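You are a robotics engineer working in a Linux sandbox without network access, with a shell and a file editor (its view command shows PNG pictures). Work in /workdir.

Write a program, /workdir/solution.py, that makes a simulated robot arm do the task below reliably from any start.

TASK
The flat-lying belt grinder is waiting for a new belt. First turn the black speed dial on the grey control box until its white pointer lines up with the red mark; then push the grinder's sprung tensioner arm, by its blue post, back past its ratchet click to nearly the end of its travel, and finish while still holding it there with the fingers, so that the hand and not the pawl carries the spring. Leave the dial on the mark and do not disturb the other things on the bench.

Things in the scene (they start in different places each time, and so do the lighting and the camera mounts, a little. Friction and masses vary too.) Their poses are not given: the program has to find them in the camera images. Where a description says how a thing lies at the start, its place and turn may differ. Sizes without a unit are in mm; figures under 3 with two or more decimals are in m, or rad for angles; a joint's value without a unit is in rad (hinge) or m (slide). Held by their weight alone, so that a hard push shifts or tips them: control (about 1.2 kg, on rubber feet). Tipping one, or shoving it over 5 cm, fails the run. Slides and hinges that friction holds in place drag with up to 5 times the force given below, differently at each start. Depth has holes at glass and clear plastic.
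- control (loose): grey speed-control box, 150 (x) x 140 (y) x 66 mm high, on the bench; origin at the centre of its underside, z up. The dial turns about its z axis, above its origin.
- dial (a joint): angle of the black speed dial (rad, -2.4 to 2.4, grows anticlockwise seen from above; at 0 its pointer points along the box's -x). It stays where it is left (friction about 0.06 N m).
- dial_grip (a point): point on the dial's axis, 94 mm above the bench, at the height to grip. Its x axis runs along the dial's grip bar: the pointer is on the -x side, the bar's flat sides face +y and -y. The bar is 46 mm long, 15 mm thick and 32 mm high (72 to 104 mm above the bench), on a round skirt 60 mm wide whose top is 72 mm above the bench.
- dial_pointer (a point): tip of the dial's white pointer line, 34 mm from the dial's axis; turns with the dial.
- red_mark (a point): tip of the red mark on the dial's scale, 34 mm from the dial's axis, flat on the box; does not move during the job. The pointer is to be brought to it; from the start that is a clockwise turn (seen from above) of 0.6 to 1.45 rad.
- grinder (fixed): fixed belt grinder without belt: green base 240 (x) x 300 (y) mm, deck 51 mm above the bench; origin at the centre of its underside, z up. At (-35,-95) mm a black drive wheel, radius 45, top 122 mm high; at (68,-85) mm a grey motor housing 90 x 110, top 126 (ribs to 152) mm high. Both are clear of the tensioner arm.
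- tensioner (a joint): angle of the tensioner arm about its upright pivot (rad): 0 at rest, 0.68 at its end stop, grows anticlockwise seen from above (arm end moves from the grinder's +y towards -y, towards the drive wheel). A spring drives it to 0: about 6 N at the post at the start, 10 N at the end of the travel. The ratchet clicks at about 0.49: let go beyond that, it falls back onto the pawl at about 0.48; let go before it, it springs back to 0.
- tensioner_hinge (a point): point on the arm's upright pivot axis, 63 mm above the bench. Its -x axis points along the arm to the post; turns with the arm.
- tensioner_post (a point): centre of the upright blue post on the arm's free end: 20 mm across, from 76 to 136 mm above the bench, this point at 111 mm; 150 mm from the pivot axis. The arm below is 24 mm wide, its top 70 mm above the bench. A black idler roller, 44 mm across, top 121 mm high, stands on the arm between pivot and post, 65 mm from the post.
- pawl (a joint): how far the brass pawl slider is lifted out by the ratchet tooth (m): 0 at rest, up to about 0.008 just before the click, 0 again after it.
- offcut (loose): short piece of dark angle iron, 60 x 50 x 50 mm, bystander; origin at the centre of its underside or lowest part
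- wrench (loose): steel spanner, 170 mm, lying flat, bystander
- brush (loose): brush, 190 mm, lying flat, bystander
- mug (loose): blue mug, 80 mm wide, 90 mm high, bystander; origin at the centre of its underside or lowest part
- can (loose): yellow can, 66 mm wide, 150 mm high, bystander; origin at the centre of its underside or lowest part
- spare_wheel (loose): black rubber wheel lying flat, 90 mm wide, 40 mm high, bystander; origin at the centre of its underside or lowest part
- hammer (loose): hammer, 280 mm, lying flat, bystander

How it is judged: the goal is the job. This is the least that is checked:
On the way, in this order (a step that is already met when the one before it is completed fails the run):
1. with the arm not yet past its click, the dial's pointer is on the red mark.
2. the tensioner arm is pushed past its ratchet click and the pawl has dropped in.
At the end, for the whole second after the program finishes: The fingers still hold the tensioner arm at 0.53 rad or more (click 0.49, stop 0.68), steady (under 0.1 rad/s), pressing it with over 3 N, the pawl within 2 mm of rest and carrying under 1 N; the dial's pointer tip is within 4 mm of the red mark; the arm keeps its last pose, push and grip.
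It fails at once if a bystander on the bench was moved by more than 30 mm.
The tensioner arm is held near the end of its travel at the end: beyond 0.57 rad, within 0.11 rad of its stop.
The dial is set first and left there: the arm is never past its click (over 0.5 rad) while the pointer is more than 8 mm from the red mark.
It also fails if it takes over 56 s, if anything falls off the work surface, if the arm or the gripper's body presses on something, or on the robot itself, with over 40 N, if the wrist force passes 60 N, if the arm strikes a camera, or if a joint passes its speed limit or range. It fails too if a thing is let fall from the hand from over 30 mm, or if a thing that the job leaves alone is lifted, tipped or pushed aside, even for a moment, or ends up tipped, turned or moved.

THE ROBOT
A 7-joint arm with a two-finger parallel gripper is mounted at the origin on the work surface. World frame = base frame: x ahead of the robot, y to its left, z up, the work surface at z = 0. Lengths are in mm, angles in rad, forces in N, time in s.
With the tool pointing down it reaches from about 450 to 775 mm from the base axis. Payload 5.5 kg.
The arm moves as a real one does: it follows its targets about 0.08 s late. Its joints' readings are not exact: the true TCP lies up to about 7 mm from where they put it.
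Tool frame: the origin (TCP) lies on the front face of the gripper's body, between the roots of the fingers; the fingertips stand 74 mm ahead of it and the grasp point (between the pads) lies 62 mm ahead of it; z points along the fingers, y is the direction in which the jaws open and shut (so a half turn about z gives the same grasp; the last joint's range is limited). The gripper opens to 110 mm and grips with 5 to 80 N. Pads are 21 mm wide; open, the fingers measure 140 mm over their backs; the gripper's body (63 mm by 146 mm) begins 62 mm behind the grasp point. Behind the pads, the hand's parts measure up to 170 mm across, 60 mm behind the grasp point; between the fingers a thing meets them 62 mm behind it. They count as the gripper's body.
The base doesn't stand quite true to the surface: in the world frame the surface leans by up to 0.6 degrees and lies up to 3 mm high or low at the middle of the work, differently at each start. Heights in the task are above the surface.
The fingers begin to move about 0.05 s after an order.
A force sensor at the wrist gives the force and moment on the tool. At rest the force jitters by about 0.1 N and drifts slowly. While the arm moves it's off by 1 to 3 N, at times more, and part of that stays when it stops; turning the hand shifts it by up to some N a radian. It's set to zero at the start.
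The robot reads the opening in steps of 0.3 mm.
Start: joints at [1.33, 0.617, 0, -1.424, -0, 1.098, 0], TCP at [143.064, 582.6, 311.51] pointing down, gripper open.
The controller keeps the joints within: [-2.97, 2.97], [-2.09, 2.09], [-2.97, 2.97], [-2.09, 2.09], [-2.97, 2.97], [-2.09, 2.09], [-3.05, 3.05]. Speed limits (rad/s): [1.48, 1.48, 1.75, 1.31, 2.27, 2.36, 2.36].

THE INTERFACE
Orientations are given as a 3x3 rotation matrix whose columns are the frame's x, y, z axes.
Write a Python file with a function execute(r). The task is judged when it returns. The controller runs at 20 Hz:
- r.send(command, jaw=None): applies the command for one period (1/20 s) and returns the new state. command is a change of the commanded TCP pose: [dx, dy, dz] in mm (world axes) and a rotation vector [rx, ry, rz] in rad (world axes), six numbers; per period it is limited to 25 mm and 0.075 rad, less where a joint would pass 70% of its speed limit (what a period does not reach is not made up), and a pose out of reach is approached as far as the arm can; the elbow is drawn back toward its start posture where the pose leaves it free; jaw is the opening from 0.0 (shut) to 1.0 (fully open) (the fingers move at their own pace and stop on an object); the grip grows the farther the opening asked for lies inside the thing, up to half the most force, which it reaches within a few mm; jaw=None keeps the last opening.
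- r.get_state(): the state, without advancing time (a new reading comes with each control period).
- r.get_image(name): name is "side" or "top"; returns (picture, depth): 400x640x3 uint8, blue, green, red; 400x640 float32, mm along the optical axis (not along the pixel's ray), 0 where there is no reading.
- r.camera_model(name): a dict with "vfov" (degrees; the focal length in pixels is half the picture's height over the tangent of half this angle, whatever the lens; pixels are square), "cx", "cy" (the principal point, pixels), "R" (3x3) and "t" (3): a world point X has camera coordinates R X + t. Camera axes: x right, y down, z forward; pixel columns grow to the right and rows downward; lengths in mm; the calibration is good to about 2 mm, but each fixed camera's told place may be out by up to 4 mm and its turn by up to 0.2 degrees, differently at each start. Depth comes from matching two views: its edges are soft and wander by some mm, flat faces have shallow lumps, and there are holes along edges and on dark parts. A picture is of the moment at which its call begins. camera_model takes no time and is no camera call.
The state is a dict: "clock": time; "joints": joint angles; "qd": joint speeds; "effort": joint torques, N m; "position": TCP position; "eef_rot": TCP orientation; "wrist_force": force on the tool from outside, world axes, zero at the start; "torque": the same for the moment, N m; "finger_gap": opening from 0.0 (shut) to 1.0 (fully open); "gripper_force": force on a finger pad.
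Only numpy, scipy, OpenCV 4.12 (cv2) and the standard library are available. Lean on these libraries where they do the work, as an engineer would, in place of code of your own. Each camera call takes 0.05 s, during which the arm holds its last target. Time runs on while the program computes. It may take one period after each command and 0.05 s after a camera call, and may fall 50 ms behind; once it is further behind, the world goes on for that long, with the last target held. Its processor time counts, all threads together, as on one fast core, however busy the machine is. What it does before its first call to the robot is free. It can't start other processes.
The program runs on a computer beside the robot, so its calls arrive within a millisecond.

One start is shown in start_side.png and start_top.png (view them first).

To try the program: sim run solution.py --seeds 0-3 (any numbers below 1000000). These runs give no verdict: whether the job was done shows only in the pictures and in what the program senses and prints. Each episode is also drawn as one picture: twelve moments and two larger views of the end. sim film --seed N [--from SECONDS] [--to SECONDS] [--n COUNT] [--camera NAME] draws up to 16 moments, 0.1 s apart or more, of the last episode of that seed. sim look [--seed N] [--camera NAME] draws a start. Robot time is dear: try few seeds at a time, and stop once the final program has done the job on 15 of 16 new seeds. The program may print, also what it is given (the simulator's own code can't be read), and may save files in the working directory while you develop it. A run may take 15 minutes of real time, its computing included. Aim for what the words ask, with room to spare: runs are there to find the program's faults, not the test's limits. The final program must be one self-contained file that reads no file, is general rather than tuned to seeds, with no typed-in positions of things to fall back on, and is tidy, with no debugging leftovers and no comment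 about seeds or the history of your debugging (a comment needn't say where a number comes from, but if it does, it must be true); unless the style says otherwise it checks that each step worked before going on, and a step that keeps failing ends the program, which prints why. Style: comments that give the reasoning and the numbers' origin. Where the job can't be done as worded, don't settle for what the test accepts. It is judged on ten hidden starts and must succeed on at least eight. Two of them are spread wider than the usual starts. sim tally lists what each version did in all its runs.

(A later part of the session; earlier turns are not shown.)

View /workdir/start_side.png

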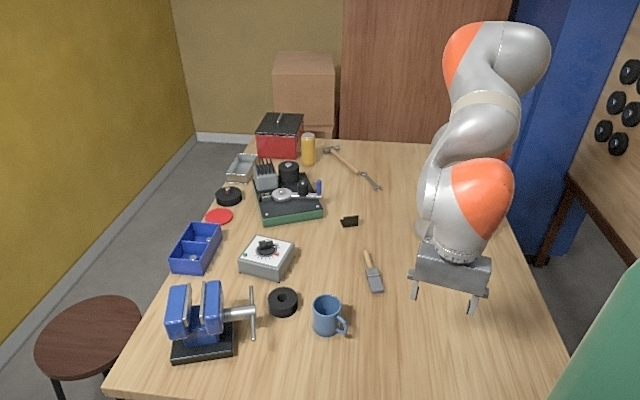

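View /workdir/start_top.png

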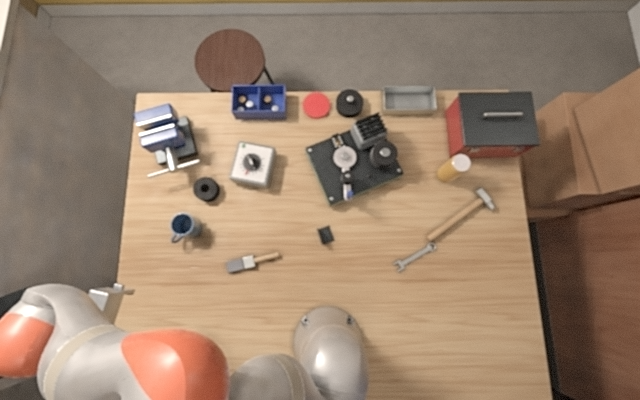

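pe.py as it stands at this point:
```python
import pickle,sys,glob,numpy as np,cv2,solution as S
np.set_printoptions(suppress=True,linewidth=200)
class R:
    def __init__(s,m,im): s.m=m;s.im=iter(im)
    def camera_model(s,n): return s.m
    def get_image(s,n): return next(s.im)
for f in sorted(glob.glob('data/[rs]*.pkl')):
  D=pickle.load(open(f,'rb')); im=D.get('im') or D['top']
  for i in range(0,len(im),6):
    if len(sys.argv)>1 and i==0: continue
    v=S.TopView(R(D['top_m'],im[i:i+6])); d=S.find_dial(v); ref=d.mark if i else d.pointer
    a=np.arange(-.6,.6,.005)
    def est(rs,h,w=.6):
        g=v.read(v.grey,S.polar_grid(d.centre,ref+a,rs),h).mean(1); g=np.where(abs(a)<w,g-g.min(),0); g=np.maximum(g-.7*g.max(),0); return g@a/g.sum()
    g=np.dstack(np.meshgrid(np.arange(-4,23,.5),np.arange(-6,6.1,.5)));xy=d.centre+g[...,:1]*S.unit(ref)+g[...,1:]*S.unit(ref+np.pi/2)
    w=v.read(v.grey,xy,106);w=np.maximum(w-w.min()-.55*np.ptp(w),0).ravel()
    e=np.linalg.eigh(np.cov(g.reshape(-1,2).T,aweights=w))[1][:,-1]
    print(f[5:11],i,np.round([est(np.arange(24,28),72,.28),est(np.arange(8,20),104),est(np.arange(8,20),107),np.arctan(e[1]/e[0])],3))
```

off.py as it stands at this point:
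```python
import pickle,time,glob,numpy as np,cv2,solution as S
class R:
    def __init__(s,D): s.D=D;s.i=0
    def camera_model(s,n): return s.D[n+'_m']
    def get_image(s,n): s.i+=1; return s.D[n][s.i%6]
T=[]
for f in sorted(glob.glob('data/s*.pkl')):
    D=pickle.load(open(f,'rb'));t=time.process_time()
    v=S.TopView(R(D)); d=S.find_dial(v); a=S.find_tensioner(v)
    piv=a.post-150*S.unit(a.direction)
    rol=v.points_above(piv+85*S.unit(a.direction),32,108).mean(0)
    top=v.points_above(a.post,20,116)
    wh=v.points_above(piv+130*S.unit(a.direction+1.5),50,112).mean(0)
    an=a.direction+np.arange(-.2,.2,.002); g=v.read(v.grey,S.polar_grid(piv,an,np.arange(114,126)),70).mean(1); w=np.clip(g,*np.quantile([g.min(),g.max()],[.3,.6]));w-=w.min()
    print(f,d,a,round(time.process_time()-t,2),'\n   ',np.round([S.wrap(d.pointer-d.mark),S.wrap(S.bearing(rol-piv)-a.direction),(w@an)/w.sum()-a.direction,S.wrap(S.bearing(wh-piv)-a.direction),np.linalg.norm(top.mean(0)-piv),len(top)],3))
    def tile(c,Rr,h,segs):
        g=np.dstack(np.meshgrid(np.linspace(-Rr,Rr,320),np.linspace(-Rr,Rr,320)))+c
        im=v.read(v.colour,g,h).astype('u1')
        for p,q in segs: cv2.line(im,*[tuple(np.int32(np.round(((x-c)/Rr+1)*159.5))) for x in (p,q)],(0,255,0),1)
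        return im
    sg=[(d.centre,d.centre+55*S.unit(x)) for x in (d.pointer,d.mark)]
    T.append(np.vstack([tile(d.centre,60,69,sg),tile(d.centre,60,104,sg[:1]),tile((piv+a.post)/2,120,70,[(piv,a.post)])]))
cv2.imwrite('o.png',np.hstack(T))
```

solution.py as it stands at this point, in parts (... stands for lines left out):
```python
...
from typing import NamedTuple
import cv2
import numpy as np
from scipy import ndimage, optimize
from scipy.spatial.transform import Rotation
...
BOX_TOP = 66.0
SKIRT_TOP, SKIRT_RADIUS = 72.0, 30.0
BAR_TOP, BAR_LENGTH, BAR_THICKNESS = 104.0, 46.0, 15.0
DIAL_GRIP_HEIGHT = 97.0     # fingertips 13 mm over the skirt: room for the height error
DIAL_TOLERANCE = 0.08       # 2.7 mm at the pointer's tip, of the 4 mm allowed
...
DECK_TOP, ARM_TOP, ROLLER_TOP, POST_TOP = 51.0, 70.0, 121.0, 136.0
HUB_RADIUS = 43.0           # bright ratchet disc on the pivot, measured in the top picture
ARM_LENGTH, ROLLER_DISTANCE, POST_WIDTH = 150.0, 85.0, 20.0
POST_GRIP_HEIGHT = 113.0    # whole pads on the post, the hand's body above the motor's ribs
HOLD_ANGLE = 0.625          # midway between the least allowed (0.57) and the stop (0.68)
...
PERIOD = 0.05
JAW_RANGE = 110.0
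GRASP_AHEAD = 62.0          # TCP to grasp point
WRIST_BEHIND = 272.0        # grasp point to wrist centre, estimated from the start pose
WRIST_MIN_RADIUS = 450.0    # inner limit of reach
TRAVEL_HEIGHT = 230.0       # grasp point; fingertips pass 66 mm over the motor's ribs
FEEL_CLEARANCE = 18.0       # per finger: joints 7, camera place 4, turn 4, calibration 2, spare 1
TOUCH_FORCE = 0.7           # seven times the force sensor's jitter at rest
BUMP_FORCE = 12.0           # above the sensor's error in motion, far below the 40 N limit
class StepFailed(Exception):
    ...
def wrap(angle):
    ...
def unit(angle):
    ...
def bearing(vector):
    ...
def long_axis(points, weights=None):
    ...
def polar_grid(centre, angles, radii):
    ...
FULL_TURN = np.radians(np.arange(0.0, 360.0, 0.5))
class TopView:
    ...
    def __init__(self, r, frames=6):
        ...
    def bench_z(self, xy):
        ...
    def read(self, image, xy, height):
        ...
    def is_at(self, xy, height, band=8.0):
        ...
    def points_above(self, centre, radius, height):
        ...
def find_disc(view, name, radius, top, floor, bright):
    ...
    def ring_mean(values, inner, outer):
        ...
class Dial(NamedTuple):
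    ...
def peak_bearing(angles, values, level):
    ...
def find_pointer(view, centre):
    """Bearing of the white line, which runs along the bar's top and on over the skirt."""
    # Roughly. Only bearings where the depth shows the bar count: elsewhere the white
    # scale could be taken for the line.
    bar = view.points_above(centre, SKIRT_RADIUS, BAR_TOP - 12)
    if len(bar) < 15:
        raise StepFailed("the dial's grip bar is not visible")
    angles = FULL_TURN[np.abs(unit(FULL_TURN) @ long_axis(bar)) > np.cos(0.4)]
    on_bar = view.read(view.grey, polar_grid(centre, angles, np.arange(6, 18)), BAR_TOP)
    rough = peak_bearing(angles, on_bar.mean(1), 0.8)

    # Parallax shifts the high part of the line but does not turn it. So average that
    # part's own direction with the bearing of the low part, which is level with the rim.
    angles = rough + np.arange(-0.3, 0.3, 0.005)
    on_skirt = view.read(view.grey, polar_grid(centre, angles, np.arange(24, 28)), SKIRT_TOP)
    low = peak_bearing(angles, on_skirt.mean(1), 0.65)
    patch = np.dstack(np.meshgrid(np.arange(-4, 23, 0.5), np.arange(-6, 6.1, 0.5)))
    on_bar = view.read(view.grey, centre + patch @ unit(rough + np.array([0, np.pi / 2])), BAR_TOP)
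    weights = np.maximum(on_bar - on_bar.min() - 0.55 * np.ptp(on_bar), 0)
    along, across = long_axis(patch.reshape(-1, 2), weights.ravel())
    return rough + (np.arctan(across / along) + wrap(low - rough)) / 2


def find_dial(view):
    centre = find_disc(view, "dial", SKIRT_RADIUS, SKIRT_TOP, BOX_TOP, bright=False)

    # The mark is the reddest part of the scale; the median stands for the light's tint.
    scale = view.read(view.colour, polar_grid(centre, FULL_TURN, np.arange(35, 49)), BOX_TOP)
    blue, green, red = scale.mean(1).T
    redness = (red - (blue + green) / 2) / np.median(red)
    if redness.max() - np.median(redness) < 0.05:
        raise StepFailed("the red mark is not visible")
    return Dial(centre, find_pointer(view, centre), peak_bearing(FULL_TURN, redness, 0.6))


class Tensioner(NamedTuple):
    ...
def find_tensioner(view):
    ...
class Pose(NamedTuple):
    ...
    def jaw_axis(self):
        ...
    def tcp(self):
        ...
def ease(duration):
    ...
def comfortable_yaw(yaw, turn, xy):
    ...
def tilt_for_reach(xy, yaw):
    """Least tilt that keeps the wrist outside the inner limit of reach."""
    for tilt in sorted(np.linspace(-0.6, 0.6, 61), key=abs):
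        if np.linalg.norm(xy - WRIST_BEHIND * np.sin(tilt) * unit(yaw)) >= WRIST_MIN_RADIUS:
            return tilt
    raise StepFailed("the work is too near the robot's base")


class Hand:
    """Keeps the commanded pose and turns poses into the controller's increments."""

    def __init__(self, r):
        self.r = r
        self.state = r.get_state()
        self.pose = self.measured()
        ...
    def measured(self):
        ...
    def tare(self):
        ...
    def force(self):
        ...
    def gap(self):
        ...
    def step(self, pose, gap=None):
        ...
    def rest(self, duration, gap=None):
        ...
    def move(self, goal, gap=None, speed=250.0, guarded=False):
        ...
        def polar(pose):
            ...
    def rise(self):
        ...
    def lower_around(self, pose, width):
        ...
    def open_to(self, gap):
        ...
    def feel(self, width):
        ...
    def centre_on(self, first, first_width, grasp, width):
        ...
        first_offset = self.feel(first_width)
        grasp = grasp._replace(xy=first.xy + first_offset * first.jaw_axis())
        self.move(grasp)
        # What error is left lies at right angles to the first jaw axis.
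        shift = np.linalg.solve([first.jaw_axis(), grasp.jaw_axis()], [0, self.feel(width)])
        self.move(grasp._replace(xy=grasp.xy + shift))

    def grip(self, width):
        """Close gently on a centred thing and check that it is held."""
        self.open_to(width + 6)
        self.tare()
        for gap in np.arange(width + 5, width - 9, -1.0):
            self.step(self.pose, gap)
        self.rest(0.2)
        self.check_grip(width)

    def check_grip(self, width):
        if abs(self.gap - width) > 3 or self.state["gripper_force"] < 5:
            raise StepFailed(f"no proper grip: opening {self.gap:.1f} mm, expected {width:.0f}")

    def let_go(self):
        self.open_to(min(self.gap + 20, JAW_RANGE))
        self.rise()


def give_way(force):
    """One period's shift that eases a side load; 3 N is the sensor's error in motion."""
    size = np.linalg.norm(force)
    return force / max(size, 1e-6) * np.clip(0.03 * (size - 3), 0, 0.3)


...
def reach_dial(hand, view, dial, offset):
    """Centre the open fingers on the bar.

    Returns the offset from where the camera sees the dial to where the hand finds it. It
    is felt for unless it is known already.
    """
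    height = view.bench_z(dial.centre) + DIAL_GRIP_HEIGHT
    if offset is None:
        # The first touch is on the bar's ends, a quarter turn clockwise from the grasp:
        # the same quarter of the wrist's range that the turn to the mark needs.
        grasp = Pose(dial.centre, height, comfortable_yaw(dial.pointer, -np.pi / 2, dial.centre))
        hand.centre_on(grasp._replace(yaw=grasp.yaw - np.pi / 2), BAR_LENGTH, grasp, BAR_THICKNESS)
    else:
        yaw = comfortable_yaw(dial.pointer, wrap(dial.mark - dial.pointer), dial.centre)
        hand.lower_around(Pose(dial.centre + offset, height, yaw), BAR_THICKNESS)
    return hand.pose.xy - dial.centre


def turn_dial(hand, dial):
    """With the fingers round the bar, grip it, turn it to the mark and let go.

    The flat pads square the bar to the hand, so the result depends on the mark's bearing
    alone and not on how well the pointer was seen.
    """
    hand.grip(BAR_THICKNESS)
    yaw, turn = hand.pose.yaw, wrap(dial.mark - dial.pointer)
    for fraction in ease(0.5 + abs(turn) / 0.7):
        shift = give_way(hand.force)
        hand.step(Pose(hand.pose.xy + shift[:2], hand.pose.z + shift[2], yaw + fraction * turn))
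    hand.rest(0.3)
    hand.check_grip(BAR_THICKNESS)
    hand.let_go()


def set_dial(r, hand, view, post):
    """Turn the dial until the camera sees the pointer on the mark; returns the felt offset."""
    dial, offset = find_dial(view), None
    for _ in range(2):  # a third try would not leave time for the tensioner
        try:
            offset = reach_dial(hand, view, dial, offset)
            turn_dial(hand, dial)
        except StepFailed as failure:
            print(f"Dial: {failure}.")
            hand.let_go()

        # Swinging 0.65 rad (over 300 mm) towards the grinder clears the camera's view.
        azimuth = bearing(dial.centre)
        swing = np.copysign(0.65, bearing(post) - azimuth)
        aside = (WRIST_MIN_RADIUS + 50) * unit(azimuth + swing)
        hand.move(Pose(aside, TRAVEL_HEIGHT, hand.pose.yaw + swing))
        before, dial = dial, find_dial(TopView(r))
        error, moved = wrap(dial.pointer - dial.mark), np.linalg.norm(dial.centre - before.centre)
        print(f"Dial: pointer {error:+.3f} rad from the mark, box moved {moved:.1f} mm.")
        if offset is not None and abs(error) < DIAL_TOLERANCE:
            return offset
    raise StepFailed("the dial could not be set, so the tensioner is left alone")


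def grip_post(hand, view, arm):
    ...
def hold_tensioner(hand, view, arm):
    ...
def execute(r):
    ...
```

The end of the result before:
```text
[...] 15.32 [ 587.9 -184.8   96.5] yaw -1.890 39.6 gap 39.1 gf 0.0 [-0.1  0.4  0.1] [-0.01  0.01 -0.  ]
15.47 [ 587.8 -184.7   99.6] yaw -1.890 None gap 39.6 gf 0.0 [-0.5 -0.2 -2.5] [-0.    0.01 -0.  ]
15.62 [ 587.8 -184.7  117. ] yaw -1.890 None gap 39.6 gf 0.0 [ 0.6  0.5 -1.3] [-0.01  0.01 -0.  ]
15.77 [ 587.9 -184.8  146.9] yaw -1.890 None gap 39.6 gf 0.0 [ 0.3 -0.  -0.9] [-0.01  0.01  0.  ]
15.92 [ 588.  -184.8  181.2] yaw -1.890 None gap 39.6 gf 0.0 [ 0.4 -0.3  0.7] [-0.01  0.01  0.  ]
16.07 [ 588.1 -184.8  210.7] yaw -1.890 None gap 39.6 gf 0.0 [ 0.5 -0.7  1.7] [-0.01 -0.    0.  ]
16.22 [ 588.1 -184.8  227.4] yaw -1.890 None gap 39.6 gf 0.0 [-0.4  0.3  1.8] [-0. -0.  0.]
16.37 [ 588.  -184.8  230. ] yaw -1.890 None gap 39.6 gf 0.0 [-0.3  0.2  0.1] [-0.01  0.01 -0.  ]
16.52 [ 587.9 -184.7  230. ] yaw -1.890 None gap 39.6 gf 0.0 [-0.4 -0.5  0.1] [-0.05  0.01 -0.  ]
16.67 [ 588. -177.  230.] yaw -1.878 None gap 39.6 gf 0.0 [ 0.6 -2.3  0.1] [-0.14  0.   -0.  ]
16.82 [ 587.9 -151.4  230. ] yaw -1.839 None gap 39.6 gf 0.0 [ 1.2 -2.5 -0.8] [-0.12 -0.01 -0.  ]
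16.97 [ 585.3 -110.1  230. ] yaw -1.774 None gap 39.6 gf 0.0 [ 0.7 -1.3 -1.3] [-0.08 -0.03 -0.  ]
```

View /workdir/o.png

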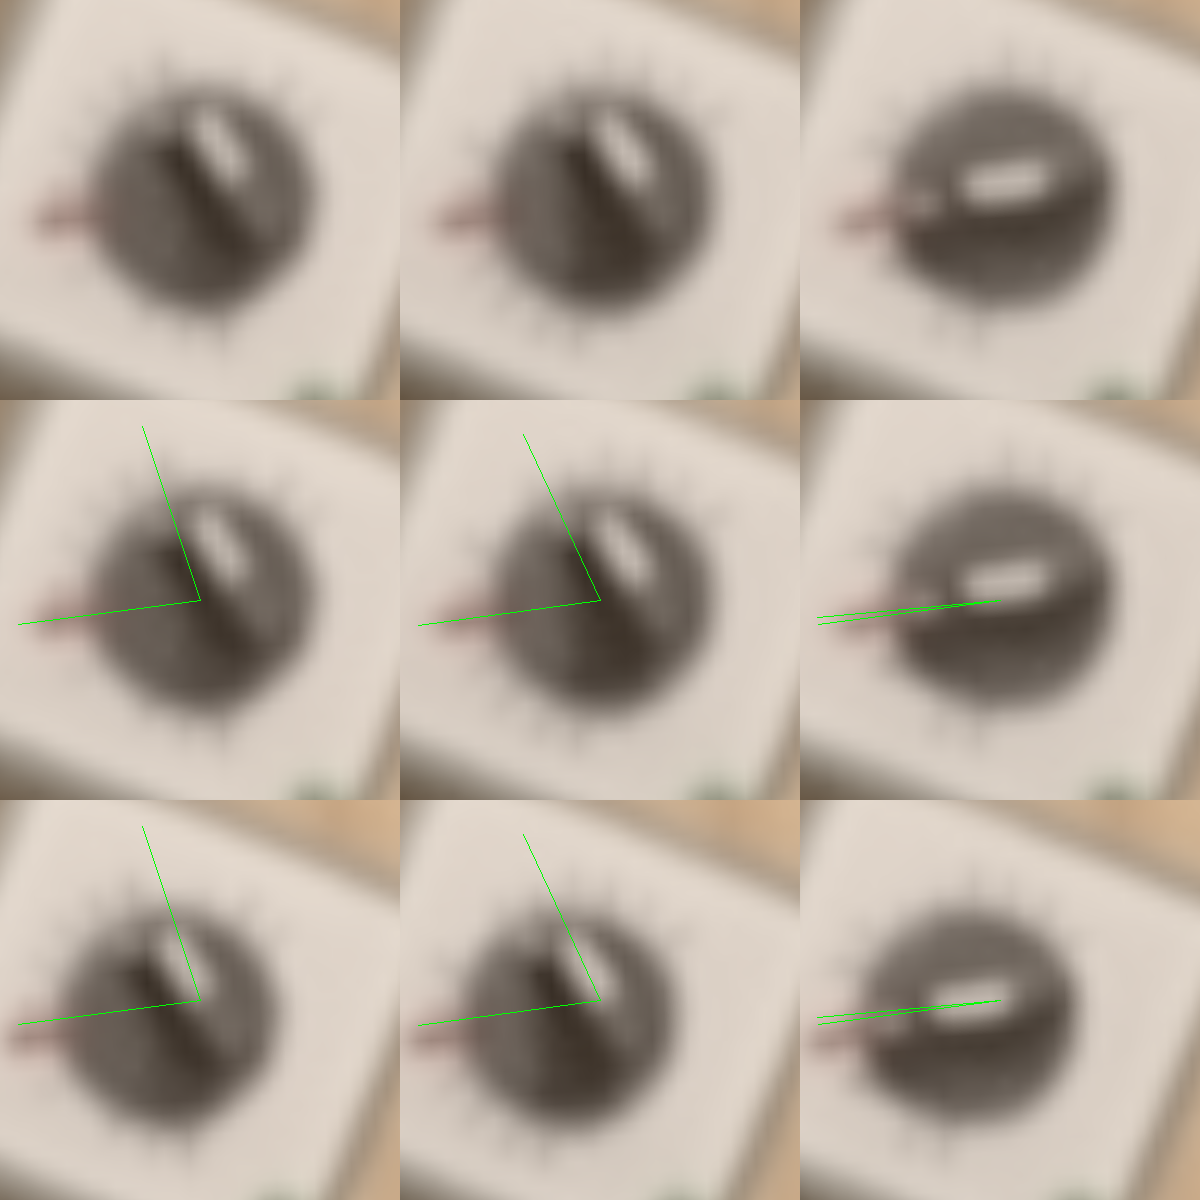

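```bash
cd /workdir; cat > pe.py <<'E'
import pickle,sys,glob,numpy as np,cv2
from solution import *
np.set_printoptions(suppress=True,linewidth=200)
class R:
    def __init__(s,m,im): s.m=m;s.im=iter(im)
    def camera_model(s,n): return s.m
    def get_image(s,n): return next(s.im)
T=[]
print('rough low pca depth proj')
for f in sorted(glob.glob('data/[rs]*.pkl')):
  D=pickle.load(open(f,'rb')); im=D.get('im') or D['top']
  for i in range(0,len(im),6):
    view=TopView(R(D['top_m'],im[i:i+6])); d=find_dial(view); centre=d.centre
    bar = view.points_above(centre, SKIRT_RADIUS, BAR_TOP - 12)
    angles = FULL_TURN[np.abs(unit(FULL_TURN) @ long_axis(bar)) > np.cos(0.4)]
    rough = peak_bearing(angles, view.read(view.grey, polar_grid(centre, angles, np.arange(6, 18)), BAR_TOP).mean(1), 0.8)
    angles = rough + np.arange(-0.3, 0.3, 0.005)
    low = peak_bearing(angles, view.read(view.grey, polar_grid(centre, angles, np.arange(24, 28)), SKIRT_TOP).mean(1), 0.65)
    patch = np.dstack(np.meshgrid(np.arange(-4, 23, 0.5), np.arange(-6, 6.1, 0.5)))
    o = view.read(view.grey, centre + patch @ unit(rough + np.array([0, np.pi / 2])), BAR_TOP)
    a,b = long_axis(patch.reshape(-1, 2), np.maximum(o - o.min() - 0.55 * np.ptp(o), 0).ravel()); pca=rough+np.arctan(b/a)
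    dep=rough+wrap(2*(bearing(long_axis(bar))-rough))/2
    p2=np.dstack(np.meshgrid(np.arange(-19, 19.1, 1), np.arange(-13, 13.1, 0.5)))
    sc=np.array([np.sum(np.diff(view.read(view.grey, centre + p2 @ unit(x + np.array([0, np.pi / 2])), BAR_TOP).mean(1))**2) for x in angles]); pr=peak_bearing(angles,sc,.8)
    done=abs(wrap(d.pointer-d.mark))<.3; ref=d.mark if done else pca
    print(f[5:11],i,'SET' if done else '   ',round(ref,3),np.round(wrap(np.array([rough,low,pca,dep,pr])-ref),3))
    g=np.dstack(np.meshgrid(np.linspace(-45,45,300),np.linspace(-30,30,200))); t=view.read(view.colour,centre+g@unit(ref+np.array([0,np.pi/2])),104).astype('u1'); t[[75,125]]=(0,255,0);T.append(t)
T+=[T[0]*0]*(-len(T)%5)
cv2.imwrite('o.png',np.vstack([np.hstack(T[i:i+5]) for i in range(0,len(T),5)]))
E
python3 pe.py
```

View /workdir/o.png

```text
rough low pca depth proj
r30966 0     -2.084 [ 0.107  0.387  0.    -0.096 -0.048]
r30966 6     -2.116 [ 0.171  0.224  0.    -0.002  0.003]
r30966 12 SET 3.009 [ 0.092  0.098 -0.024 -0.012 -0.098]
r36358 0     -2.668 [-0.049 -0.017  0.    -0.05   0.072]
r36358 6 SET 2.608 [-0.158 -0.076  0.034  0.051 -0.051]
r52359 0     -2.807 [-0.066 -0.009  0.    -0.075 -0.273]
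r52359 6 SET 2.701 [-0.122 -0.042  0.04  -0.001 -0.024]
r52359 12 SET 2.703 [-0.14  -0.043  0.021 -0.01  -0.04 ]
r73668 0     3.068 [ 0.063  0.062  0.    -0.109  0.262]
r73668 6 SET 2.022 [-0.094 -0.051 -0.025  0.047 -0.108]
r7385. 0     -2.371 [ 0.1    0.072  0.    -0.087  0.061]
r7385. 6 SET 3.11 [ 0.06  -0.006 -0.038 -0.069 -0.006]
s0.pkl 0     -2.338 [-0.02  -0.006  0.    -0.015  0.1  ]
s1.pkl 0     -2.807 [-0.066 -0.009  0.    -0.075 -0.273]
s2.pkl 0     -3.211 [ 0.076  0.067  0.    -0.118  0.261]
s3.pkl 0     -2.669 [-0.037 -0.01   0.    -0.015  0.07 ]
s4.pkl 0     -2.37 [ 0.1    0.069  0.    -0.085  0.061]
s5.pkl 0     -3.211 [ 0.089  0.056  0.    -0.018 -0.013]
```

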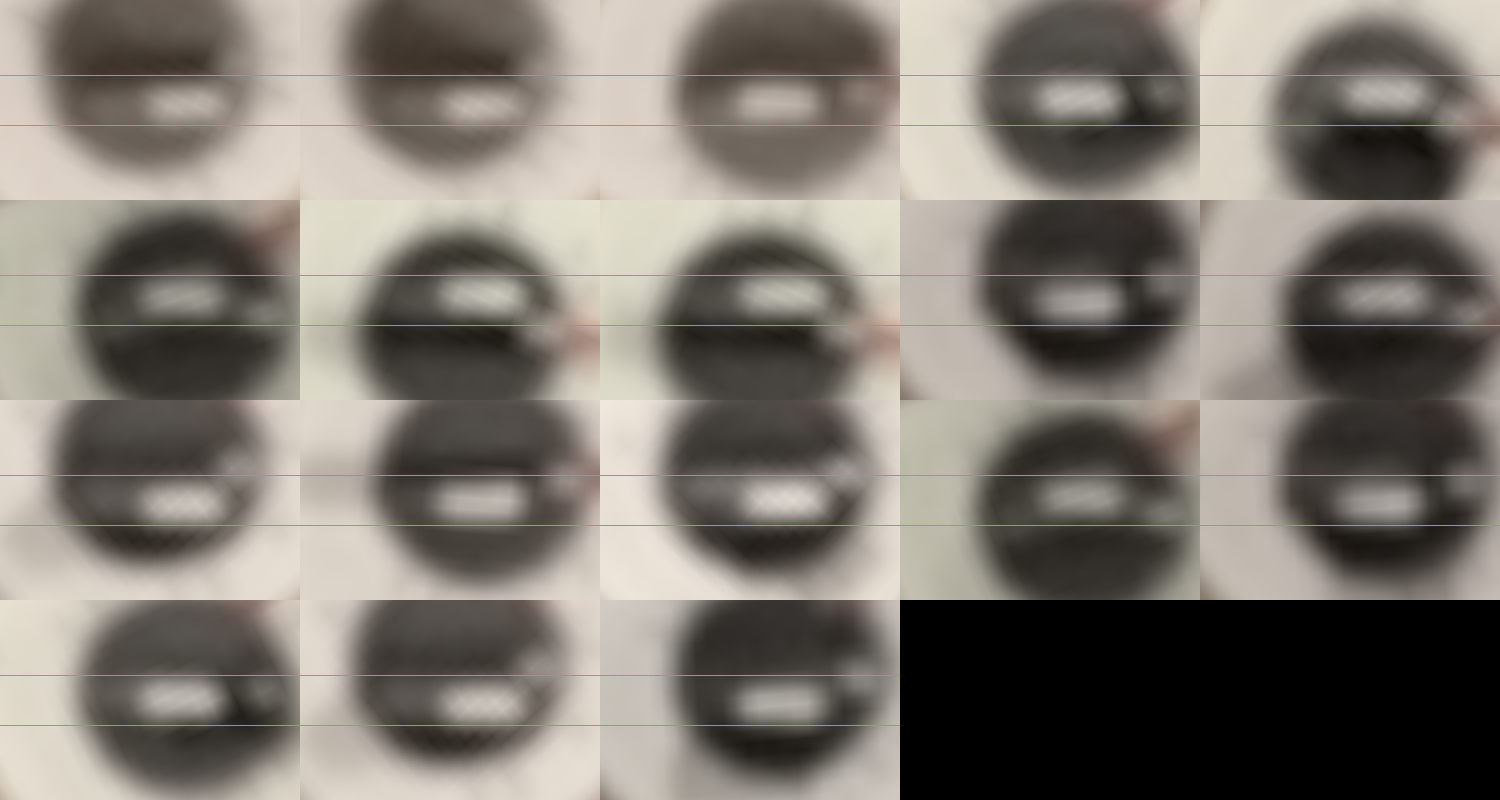

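```bash
cd /workdir; python3 - <<'E'
s=open('solution.py').read()
def rep(a,b):
    global s
    assert s.count(a)==1,a
    s=s.replace(a,b)
def between(a,b,new):
    global s
    i=s.index(a); j=s.index(b,i); s=s[:i]+new+s[j:]
between("    # Parallax shifts","def find_dial",'''    # Finely: the line's own direction on the bar, which parallax shifts but does not turn.
    patch = np.dstack(np.meshgrid(np.arange(-4, 23, 0.5), np.arange(-6, 6.1, 0.5)))
    on_bar = view.read(view.grey, centre + patch @ unit(rough + np.array([0, np.pi / 2])), BAR_TOP)
    weights = np.maximum(on_bar - on_bar.min() - 0.55 * np.ptp(on_bar), 0)
    along, across = long_axis(patch.reshape(-1, 2), weights.ravel())
    direction = rough + np.arctan(across / along)

    # The piece on the skirt gets only a small, capped say, since the bar can hide it.
    angles = direction + np.arange(-0.3, 0.3, 0.005)
    on_skirt = view.read(view.grey, polar_grid(centre, angles, np.arange(24, 28)), SKIRT_TOP)
    disagreement = wrap(peak_bearing(angles, on_skirt.mean(1), 0.65) - direction)
    return direction + np.clip(disagreement, -0.1, 0.1) / 4


''')
between("    def grip(self","    def let_go",'''    def grip(self, width):
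        """Close gently on a centred thing, following any side load, and check the grip."""
        self.open_to(width + 10)
        self.tare()
        for gap in np.arange(width + 9, width - 9, -1.0):  # 8 mm inside gives the full 40 N
            self.step(self.pose._replace(xy=self.pose.xy + give_way(self.force[:2])), gap)
        self.rest(0.1)
        self.check_grip(width)

    def check_grip(self, width, tolerance=4.0):
        if abs(self.gap - width) > tolerance or self.state["gripper_force"] < 5:
            raise StepFailed(f"no proper grip: opening {self.gap:.1f} mm, expected {width:.0f}")

''')
i=s.index("def give_way"); j=s.index("# ----",i); gw=s[i:j]; s=s[:i]+s[j:]
rep("class Hand:",gw+"class Hand:")
between("    height = view.bench_z(dial.centre)","def set_dial",'''    height = view.bench_z(dial.centre) + DIAL_GRIP_HEIGHT
    # Friction can hold a skewed bar between the pads. Starting behind the pointer by the
    # error in seeing it (0.04 rad, measured) makes the turn take out any such skew.
    turn = wrap(dial.mark - dial.pointer)
    yaw = dial.pointer - np.copysign(0.04, turn)
    if offset is None:
        # The first touch is on the bar's ends, a quarter turn clockwise from the grasp:
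        # the same quarter of the wrist's range that the turn to the mark needs.
        grasp = Pose(dial.centre, height, comfortable_yaw(yaw, -np.pi / 2, dial.centre))
        hand.centre_on(grasp._replace(yaw=grasp.yaw - np.pi / 2), BAR_LENGTH, grasp, BAR_THICKNESS)
    else:
        grasp = Pose(dial.centre + offset, height, comfortable_yaw(yaw, turn, dial.centre))
        hand.lower_around(grasp, BAR_THICKNESS)
    return hand.pose.xy - dial.centre


def turn_dial(hand, dial):
    """With the fingers round the bar, grip it, turn it to the mark and let go.

    The hand ends in line with the mark and the bar flat on the pads, so the result does
    not depend on how well the pointer was seen.
    """
    hand.grip(BAR_THICKNESS)
    yaw = hand.pose.yaw
    turn = wrap(2 * (dial.pointer - yaw)) / 2 + wrap(dial.mark - dial.pointer)
    for fraction in ease(0.5 + abs(turn) / 0.7):
        shift = give_way(hand.force)
        hand.step(Pose(hand.pose.xy + shift[:2], hand.pose.z + shift[2], yaw + fraction * turn))
    hand.rest(0.3)
    hand.check_grip(BAR_THICKNESS, tolerance=1.0)  # 1 mm over a 21 mm pad is a skew of 0.05 rad
    hand.let_go()


''')
open('solution.py','w').write(s)
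E
cat > pc.py <<'E'
import pickle,glob
from solution import *
class R:
    def __init__(s,m,im): s.m=m;s.im=iter(im)
    def camera_model(s,n): return s.m
    def get_image(s,n): return next(s.im)
for f in sorted(glob.glob('data/s*.pkl'))+['data/r30966.pkl']:
    D=pickle.load(open(f,'rb')); v=TopView(R(D['top_m'],D.get('im') or D['top'])); d=find_dial(v)
    g=np.dstack(np.meshgrid(*[np.arange(-110,110.1,.5)]*2)); b=v.read(v.colour,g+d.centre,67)[...,0]
    w=np.median(b[abs(np.linalg.norm(g,axis=2)-52)<3]); m=ndimage.binary_opening(ndimage.binary_fill_holes(b>.9*w),np.ones((15,15))); L,_=ndimage.label(m); m=L==L[220,220]
    print(f,g[m].mean(0).round(2),m.sum()/4,round(d.pointer,3))
E
python3 pc.py; sim run solution.py --seeds 102
```

```text
data/s0.pkl [-1.36  0.46] 15319.0 -2.34
data/s1.pkl [-2.41 -0.19] 14832.75 -2.809
data/s2.pkl [-1.3   1.02] 14636.0 -3.194
data/s3.pkl [-0.58  0.38] 14920.25 -2.672
data/s4.pkl [-2.27 -0.62] 15059.25 -2.352
data/s5.pkl [-1.69  0.91] 14765.5 -3.197
data/r30966.pkl [-0.3  -2.74] 14928.5 -2.084
seed 102: ran (40.38 s, 0.18 s of it while the program computed)
  peaks (forces smoothed over 0.04 s; joint_speed as a share of its limit): {'wrist_N': 26.08, 'joint_speed': 0.51}
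  printed:
    Dial: pointer +0.026 rad from the mark, box moved 0.5 mm.
    Tensioner: held at 0.621 rad against 10.0 N.
seed 102 drawn, picture: /workdir/pics/film_20_102.png
1 run
```

```bash
cd /workdir; cat > pt.py <<'E'
import pickle,glob
from solution import *
class R:
    def __init__(s,m,im): s.m=m;s.im=iter(im)
    def camera_model(s,n): return s.m
    def get_image(s,n): return next(s.im)
T=[]
for f in sorted(glob.glob('data/[rs]*.pkl')):
  D=pickle.load(open(f,'rb')); im=D.get('im') or D['top']
  for i in range(0,len(im),6):
    v=TopView(R(D['top_m'],im[i:i+6])); d=find_dial(v)
    a=d.mark+np.radians(np.arange(-165,195,1.))
    def prof(c):
        g=np.log(v.read(v.grey,polar_grid(d.centre+c,a,np.arange(37,44)),67).mean(1))
        p=np.minimum(ndimage.grey_closing(g,13)-g,.1); p-=p.mean(); p[abs(a-d.mark)<.2]=0; return p
    amp=lambda x:-abs(prof(x[:2])@np.exp(1j*x[2]*a))
    k=min(np.arange(8,30,.25),key=lambda k:amp(np.array([0,0,k])))
    o=optimize.minimize(amp,[0,0,k],method='Nelder-Mead',options=dict(initial_simplex=np.array([0,0,k])+np.r_[np.zeros((1,3)),np.diag([1,1,.3])]))
    print(f[5:11],i,o.x.round(2),round(o.fun,2),'mark bias rad %.3f'%(o.x[:2]@unit(d.mark+np.pi/2)/42))
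E
python3 pt.py
```

```text
r30966 0 [ 0.37 -0.73 20.56] -1.18 mark bias rad 0.016
r30966 6 [ 0.6  -0.91 20.65] -1.12 mark bias rad 0.019
r30966 12 [ 0.89 -0.66 20.64] -1.09 mark bias rad 0.013
r36358 0 [-0.14  1.83 20.51] -1.19 mark bias rad -0.036
r36358 6 [-0.54  1.53 20.45] -0.95 mark bias rad -0.025
r52359 0 [-0.05  0.19 20.81] -1.27 mark bias rad -0.004
r52359 6 [ 0.25 -0.94 18.93] -1.05 mark bias rad 0.018
r52359 12 [-0.16 -0.81 18.82] -1.11 mark bias rad 0.019
r73668 0 [ 0.59  0.5  20.53] -0.99 mark bias rad -0.018
r73668 6 [ 2.350e+00 -1.000e-02  2.103e+01] -0.84 mark bias rad -0.050
r7385. 0 [-0.13  0.73 20.63] -0.96 mark bias rad -0.017
r7385. 6 [ 0.9  -0.42 20.79] -1.17 mark bias rad 0.009
s0.pkl 0 [ 0.58  0.55 21.09] -1.02 mark bias rad -0.016
s1.pkl 0 [-0.05  0.19 20.81] -1.27 mark bias rad -0.004
s2.pkl 0 [ 0.22  0.39 20.52] -0.91 mark bias rad -0.009
s3.pkl 0 [ 0.29  1.59 20.6 ] -1.2 mark bias rad -0.036
s4.pkl 0 [-0.22  0.75 20.57] -0.96 mark bias rad -0.018
s5.pkl 0 [ 0.45 -0.32 20.74] -1.45 mark bias rad -0.004
```

```bash
cd /workdir; sim run solution.py --seeds 200-207 | grep -v drawn; sed -n '/^# -* moving/,$p' solution.py
```

```text
seed 200: ran (42.07 s, 0.12 s of it while the program computed)
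  peaks (forces smoothed over 0.04 s; joint_speed as a share of its limit): {'wrist_N': 25.18, 'joint_speed': 0.53}
  printed:
    Dial: pointer -0.059 rad from the mark, box moved 0.7 mm.
    Tensioner: held at 0.622 rad against 9.9 N.
seed 201: ran (41.33 s, 0.12 s of it while the program computed)
  peaks (forces smoothed over 0.04 s; joint_speed as a share of its limit): {'wrist_N': 25.35, 'joint_speed': 0.52}
  printed:
    Dial: pointer +0.036 rad from the mark, box moved 0.1 mm.
    Tensioner: held at 0.621 rad against 10.6 N.
seed 202: ran (41.93 s, 0.18 s of it while the program computed)
  peaks (forces smoothed over 0.04 s; joint_speed as a share of its limit): {'wrist_N': 25.27, 'joint_speed': 0.49}
  printed:
    Dial: pointer -0.008 rad from the mark, box moved 0.4 mm.
    Tensioner: held at 0.621 rad against 9.3 N.
seed 203: ran (40.23 s, 0.13 s of it while the program computed)
  peaks (forces smoothed over 0.04 s; joint_speed as a share of its limit): {'wrist_N': 26.19, 'joint_speed': 0.53}
  printed:
    Dial: pointer -0.027 rad from the mark, box moved 0.5 mm.
    Tensioner: held at 0.621 rad against 10.6 N.
seed 204: ran (43.78 s, 0.13 s of it while the program computed)
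  peaks (forces smoothed over 0.04 s; joint_speed as a share of its limit): {'wrist_N': 25.76, 'joint_speed': 0.67}
  printed:
    Dial: pointer +0.020 rad from the mark, box moved 0.6 mm.
    Tensioner: the arm did not reach its pose (4 mm off).
    Tensioner: held at 0.621 rad against 9.1 N.
seed 205: ran (22.51 s, 0.11 s of it while the program computed)
  peaks (forces smoothed over 0.04 s; joint_speed as a share of its limit): {'wrist_N': 7.11, 'joint_speed': 0.5}
  printed:
    Stopped: the red mark is not visible.
seed 206: ran (41.68 s, 0.07 s of it while the program computed)
  peaks (forces smoothed over 0.04 s; joint_speed as a share of its limit): {'wrist_N': 26.34, 'joint_speed': 0.53}
  printed:
    Dial: pointer -0.003 rad from the mark, box moved 0.5 mm.
    Tensioner: held at 0.621 rad against 11.3 N.
seed 207: ran (41.18 s, 0.13 s of it while the program computed)
  peaks (forces smoothed over 0.04 s; joint_speed as a share of its limit): {'wrist_N': 25.7, 'joint_speed': 0.51}
  printed:
    Dial: pointer -0.033 rad from the mark, box moved 0.4 mm.
    Tensioner: held at 0.621 rad against 10.1 N.
8 run
# ---------------------------------------------------------------- moving

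class Pose(NamedTuple):
    """The grasp point and the hand's attitude. The jaws always open horizontally."""
    xy: np.ndarray
    z: float
    yaw: float          # bearing of the tool's x axis, not wrapped
    tilt: float = 0.0   # about the jaw axis; positive swings the fingertips towards yaw

    def jaw_axis(self):
        return unit(self.yaw - np.pi / 2)

    def tcp(self):
        rotation = Rotation.from_euler("ZXY", [self.yaw, np.pi, self.tilt])
        return np.r_[self.xy, self.z] - rotation.apply([0, 0, GRASP_AHEAD]), rotation


def ease(duration):
    """Fractions up to 1, one a period, with a smooth start and stop (peak 1.57 x mean)."""
    steps = max(int(np.ceil(duration / PERIOD)), 1)
    return (1 - np.cos(np.pi * np.arange(1, steps + 1) / steps)) / 2


def comfortable_yaw(yaw, turn, xy):
    """The same grasp, give or take half turns, that centres a turn in the last joint's range."""
    neutral = bearing(xy) + np.pi - turn / 2  # with that joint at 0, tool x points at the base
    return neutral + wrap(2 * (yaw - neutral)) / 2


def tilt_for_reach(xy, yaw):
    """Least tilt that keeps the wrist outside the inner limit of reach."""
    for tilt in sorted(np.linspace(-0.6, 0.6, 61), key=abs):
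        if np.linalg.norm(xy - WRIST_BEHIND * np.sin(tilt) * unit(yaw)) >= WRIST_MIN_RADIUS:
            return tilt
    raise StepFailed("the work is too near the robot's base")


def give_way(force):
    """One period's shift that eases a side load; 3 N is the sensor's error in motion."""
    size = np.linalg.norm(force)
    return force / max(size, 1e-6) * np.clip(0.03 * (size - 3), 0, 0.3)


class Hand:
    """Keeps the commanded pose and turns poses into the controller's increments."""

    def __init__(self, r):
        self.r = r
        self.state = r.get_state()
        self.pose = self.measured()
        self.tares = []
        self.tare()

    def measured(self):
        rotation = np.asarray(self.state["eef_rot"])
        point = self.state["position"] + GRASP_AHEAD * rotation[:, 2]
        neutral = bearing(point) + np.pi
        yaw = neutral + wrap(bearing(rotation[:, 1]) + np.pi / 2 - neutral)
        return Pose(point[:2], point[2], yaw, np.arcsin(rotation[:2, 2] @ unit(yaw)))

    def tare(self):
        """Zero the force while nothing is touched, and learn how turning shifts the zero.

        The shift acts like a constant force in the tool's frame. It is fitted to all the
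        tares so far; the slight damping leaves it at zero until the hand has turned.
        """
        readings = []
        for _ in range(3):
            self.step(self.pose)
            readings.append(self.state["wrist_force"])
        self.tares.append((np.array(self.state["eef_rot"]), np.mean(readings, axis=0)))
        turns, shifts = (np.concatenate(np.array(each) - each[-1]) for each in zip(*self.tares))
        self.tool_bias = np.linalg.solve(turns.T @ turns + 0.05 * np.eye(3), turns.T @ shifts)

    @property
    def force(self):
        """The force on the tool that has come on since the last tare."""
        rotation, zero = self.tares[-1]
        shift = (self.state["eef_rot"] - rotation) @ self.tool_bias
        return self.state["wrist_force"] - zero - shift

    @property
    def gap(self):
        return self.state["finger_gap"] * JAW_RANGE

    def step(self, pose, gap=None):
        (old_place, old_turn), (place, turn) = self.pose.tcp(), pose.tcp()
        command = np.r_[place - old_place, (turn * old_turn.inv()).as_rotvec()]
        self.state = self.r.send(command, None if gap is None else gap / JAW_RANGE)
        self.pose = pose

    def rest(self, duration, gap=None):
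        """Hold still; returns the mean wrist force meanwhile."""
        forces = []
        for _ in range(round(duration / PERIOD)):
            self.step(self.pose, gap)
            forces.append(self.force)
        return np.mean(forces, axis=0)

    def move(self, goal, gap=None, speed=250.0, guarded=False):
        """Go to a pose, swinging round the base so that the path stays within reach."""
        def polar(pose):
            return np.array([np.linalg.norm(pose.xy), bearing(pose.xy), *pose[1:]])

        start, change = polar(self.pose), polar(goal) - polar(self.pose)
        _, swing, rise, turn, tilt = change
        # The mean rates (rad/s) keep the peaks under the controller's 70% of the joint limits.
        duration = max(np.linalg.norm([*(goal.xy - self.pose.xy), rise]) / speed, 0.3,
                       abs(swing) / 0.58, abs(turn) / 0.9, abs(turn - swing) / 0.9, abs(tilt) / 0.4)
        unloaded = self.force
        for fraction in ease(duration):
            radius, azimuth, *others = start + fraction * change
            self.step(Pose(radius * unit(azimuth), *others), gap)
            if guarded and np.linalg.norm(self.force - unloaded) > BUMP_FORCE:
                self.step(self.pose._replace(z=self.measured().z + 3))
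                raise StepFailed("the fingers met something on the way down")
        self.rest(0.25)  # three times the arm's lag
        now = self.measured()
        miss = np.linalg.norm([*(now.xy - goal.xy), now.z - goal.z])
        if miss > 3 or abs(wrap(now.yaw - goal.yaw)) > 0.03:
            self.pose = now  # the controller drops what it could not reach
            raise StepFailed(f"the arm did not reach its pose ({miss:.0f} mm off)")

    def rise(self):
        self.move(self.pose._replace(z=TRAVEL_HEIGHT), speed=150.0)

    def lower_around(self, pose, width):
        """Bring the open fingers down on either side of a thing of this width."""
        self.move(pose._replace(z=TRAVEL_HEIGHT), gap=width + 2 * FEEL_CLEARANCE)
        self.move(pose._replace(z=pose.z + 50), speed=150.0)
        self.move(pose, speed=40.0, guarded=True)

    def open_to(self, gap):
        for _ in range(40):
            self.step(self.pose, gap)
            if abs(self.gap - gap) < 1:
                return
        raise StepFailed("the fingers did not reach their opening")

    def feel(self, width):
        """Offset along the jaw axis of the thing between the fingers, found by one touch.

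        Only the fingers move, so the force sensor is at its best. The force tells which
        finger touched, and the opening at that moment tells how far off the thing is.
        """
        opening = width + 2 * FEEL_CLEARANCE
        self.open_to(opening)
        self.tare()
        for gap in np.arange(opening, width - 4, -0.7):  # 0.35 mm a finger and period
            self.step(self.pose, gap)
            push = self.force[:2] @ self.pose.jaw_axis()
            pinched = self.gap < width + 2 and self.state["gripper_force"] > 2
            if abs(push) > TOUCH_FORCE or pinched:
                offset = np.sign(push) * max(self.gap - width, 0) / 2
                self.open_to(opening)
                return offset
        self.open_to(opening)
        raise StepFailed("the fingers felt nothing between them")

    def centre_on(self, first, first_width, grasp, width):
        """Touch a thing from two directions, then take the grasp pose at its true centre."""
        self.lower_around(first, first_width)
        first_offset = self.feel(first_width)
        grasp = grasp._replace(xy=first.xy + first_offset * first.jaw_axis())
        self.move(grasp)
        # What error is left lies at right angles to the first jaw axis.
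        shift = np.linalg.solve([first.jaw_axis(), grasp.jaw_axis()], [0, self.feel(width)])
        self.move(grasp._replace(xy=grasp.xy + shift))

    def grip(self, width):
        """Close gently on a centred thing, following any side load, and check the grip."""
        self.open_to(width + 10)
        self.tare()
        for gap in np.arange(width + 9, width - 9, -1.0):  # 8 mm inside gives the full 40 N
            self.step(self.pose._replace(xy=self.pose.xy + give_way(self.force[:2])), gap)
        self.rest(0.1)
        self.check_grip(width)

    def check_grip(self, width, tolerance=4.0):
        if abs(self.gap - width) > tolerance or self.state["gripper_force"] < 5:
            raise StepFailed(f"no proper grip: opening {self.gap:.1f} mm, expected {width:.0f}")

    def let_go(self):
        self.open_to(min(self.gap + 20, JAW_RANGE))
        self.rise()


# ---------------------------------------------------------------- the job

def reach_dial(hand, view, dial, offset):
    """Centre the open fingers on the bar.

    Returns the offset from where the camera sees the dial to where the hand finds it. It
    is felt for unless it is known already.
    """
    height = view.bench_z(dial.centre) + DIAL_GRIP_HEIGHT
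    # Friction can hold a skewed bar between the pads. Starting behind the pointer by the
    # error in seeing it (0.04 rad, measured) makes the turn take out any such skew.
    turn = wrap(dial.mark - dial.pointer)
    yaw = dial.pointer - np.copysign(0.04, turn)
    if offset is None:
        # The first touch is on the bar's ends, a quarter turn clockwise from the grasp:
        # the same quarter of the wrist's range that the turn to the mark needs.
        grasp = Pose(dial.centre, height, comfortable_yaw(yaw, -np.pi / 2, dial.centre))
        hand.centre_on(grasp._replace(yaw=grasp.yaw - np.pi / 2), BAR_LENGTH, grasp, BAR_THICKNESS)
    else:
        grasp = Pose(dial.centre + offset, height, comfortable_yaw(yaw, turn, dial.centre))
        hand.lower_around(grasp, BAR_THICKNESS)
    return hand.pose.xy - dial.centre


def turn_dial(hand, dial):
    """With the fingers round the bar, grip it, turn it to the mark and let go.

    The hand ends in line with the mark and the bar flat on the pads, so the result does
    not depend on how well the pointer was seen.
    """
    hand.grip(BAR_THICKNESS)
    yaw = hand.pose.yaw
    turn = wrap(2 * (dial.pointer - yaw)) / 2 + wrap(dial.mark - dial.pointer)
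    for fraction in ease(0.5 + abs(turn) / 0.7):
        shift = give_way(hand.force)
        hand.step(Pose(hand.pose.xy + shift[:2], hand.pose.z + shift[2], yaw + fraction * turn))
    hand.rest(0.3)
    hand.check_grip(BAR_THICKNESS, tolerance=1.0)  # 1 mm over a 21 mm pad is a skew of 0.05 rad
    hand.let_go()


def set_dial(r, hand, view, post):
    """Turn the dial until the camera sees the pointer on the mark; returns the felt offset."""
    dial, offset = find_dial(view), None
    for _ in range(2):  # a third try would not leave time for the tensioner
        try:
            offset = reach_dial(hand, view, dial, offset)
            turn_dial(hand, dial)
        except StepFailed as failure:
            print(f"Dial: {failure}.")
            hand.let_go()

        # Swinging 0.65 rad (over 300 mm) towards the grinder clears the camera's view.
        azimuth = bearing(dial.centre)
        swing = np.copysign(0.65, bearing(post) - azimuth)
        aside = (WRIST_MIN_RADIUS + 50) * unit(azimuth + swing)
        hand.move(Pose(aside, TRAVEL_HEIGHT, hand.pose.yaw + swing))
        before, dial = dial, find_dial(TopView(r))
        error, moved = wrap(dial.pointer - dial.mark), np.linalg.norm(dial.centre - before.centre)
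        print(f"Dial: pointer {error:+.3f} rad from the mark, box moved {moved:.1f} mm.")
        if offset is not None and abs(error) < DIAL_TOLERANCE:
            return offset
    raise StepFailed("the dial could not be set, so the tensioner is left alone")


def grip_post(hand, view, arm):
    """Grip the post with the jaws along its path, so that a pad, not friction, pushes it."""
    yaw = comfortable_yaw(arm.direction, HOLD_ANGLE, arm.post)
    end = arm.post + ARM_LENGTH * (unit(arm.direction + HOLD_ANGLE) - unit(arm.direction))
    # One tilt serves the whole push, so that the post does not twist between the pads.
    tilt = max(tilt_for_reach(arm.post, yaw), tilt_for_reach(end, yaw + HOLD_ANGLE), key=abs)
    grasp = Pose(arm.post, view.bench_z(arm.post) + POST_GRIP_HEIGHT, yaw, tilt)
    # The first touch is only 0.6 rad round, which keeps the fingers 21 mm from the roller.
    first = grasp._replace(yaw=yaw + 0.6, tilt=tilt_for_reach(arm.post, yaw + 0.6))
    hand.centre_on(first, POST_WIDTH, grasp, POST_WIDTH)
    hand.grip(POST_WIDTH)


def hold_tensioner(hand, view, arm):
    """Swing the arm through its click to HOLD_ANGLE and stay there."""
    for _ in range(2):
        try:
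            grip_post(hand, view, arm)
            break
        except StepFailed as failure:
            print(f"Tensioner: {failure}.")
            hand.let_go()
    else:
        raise StepFailed("the post could not be gripped")

    # The arc starts from the post as felt, so camera and joint offsets drop out. The hand
    # turns with the arm and gives way along it and in height, where the pivot does not.
    # Lifting the pawl takes about 25 N at the post (measured), less the slower the push.
    start, radius = hand.pose, ARM_LENGTH
    pivot = start.xy - ARM_LENGTH * unit(arm.direction)
    for angle in HOLD_ANGLE * ease(5.5):
        load = hand.force
        if np.linalg.norm(load) > 45:  # three quarters of the wrist's limit
            hand.step(hand.measured())
            raise StepFailed(f"the tensioner jammed at {angle:.2f} rad")
        outward = unit(arm.direction + angle)
        radius += give_way(load[:2] @ outward)
        hand.step(Pose(pivot + radius * outward, hand.pose.z + give_way(load[2]),
                       start.yaw + angle, start.tilt))

    # If the pawl or the stop bore on the arm, the wrist would not feel the spring's 10 N.
    hand.rest(0.5)
    spring = hand.rest(0.5)[:2] @ unit(arm.direction + HOLD_ANGLE - np.pi / 2)
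    reached = wrap(bearing(hand.measured().xy - pivot) - arm.direction)
    hand.check_grip(POST_WIDTH)
    print(f"Tensioner: held at {reached:.3f} rad against {spring:.1f} N.")
    if abs(reached - HOLD_ANGLE) > 0.03 or not 4 < spring < 20:
        raise StepFailed("the hand does not carry the spring near the end of the travel")


def execute(r):
    hand = Hand(r)
    try:
        view = TopView(r)
        arm = find_tensioner(view)
        offset = set_dial(r, hand, view, arm.post)
        # Much of the offset felt at the dial holds at the post too.
        hold_tensioner(hand, view, arm._replace(post=arm.post + offset))
    except StepFailed as failure:
        print(f"Stopped: {failure}.")
```

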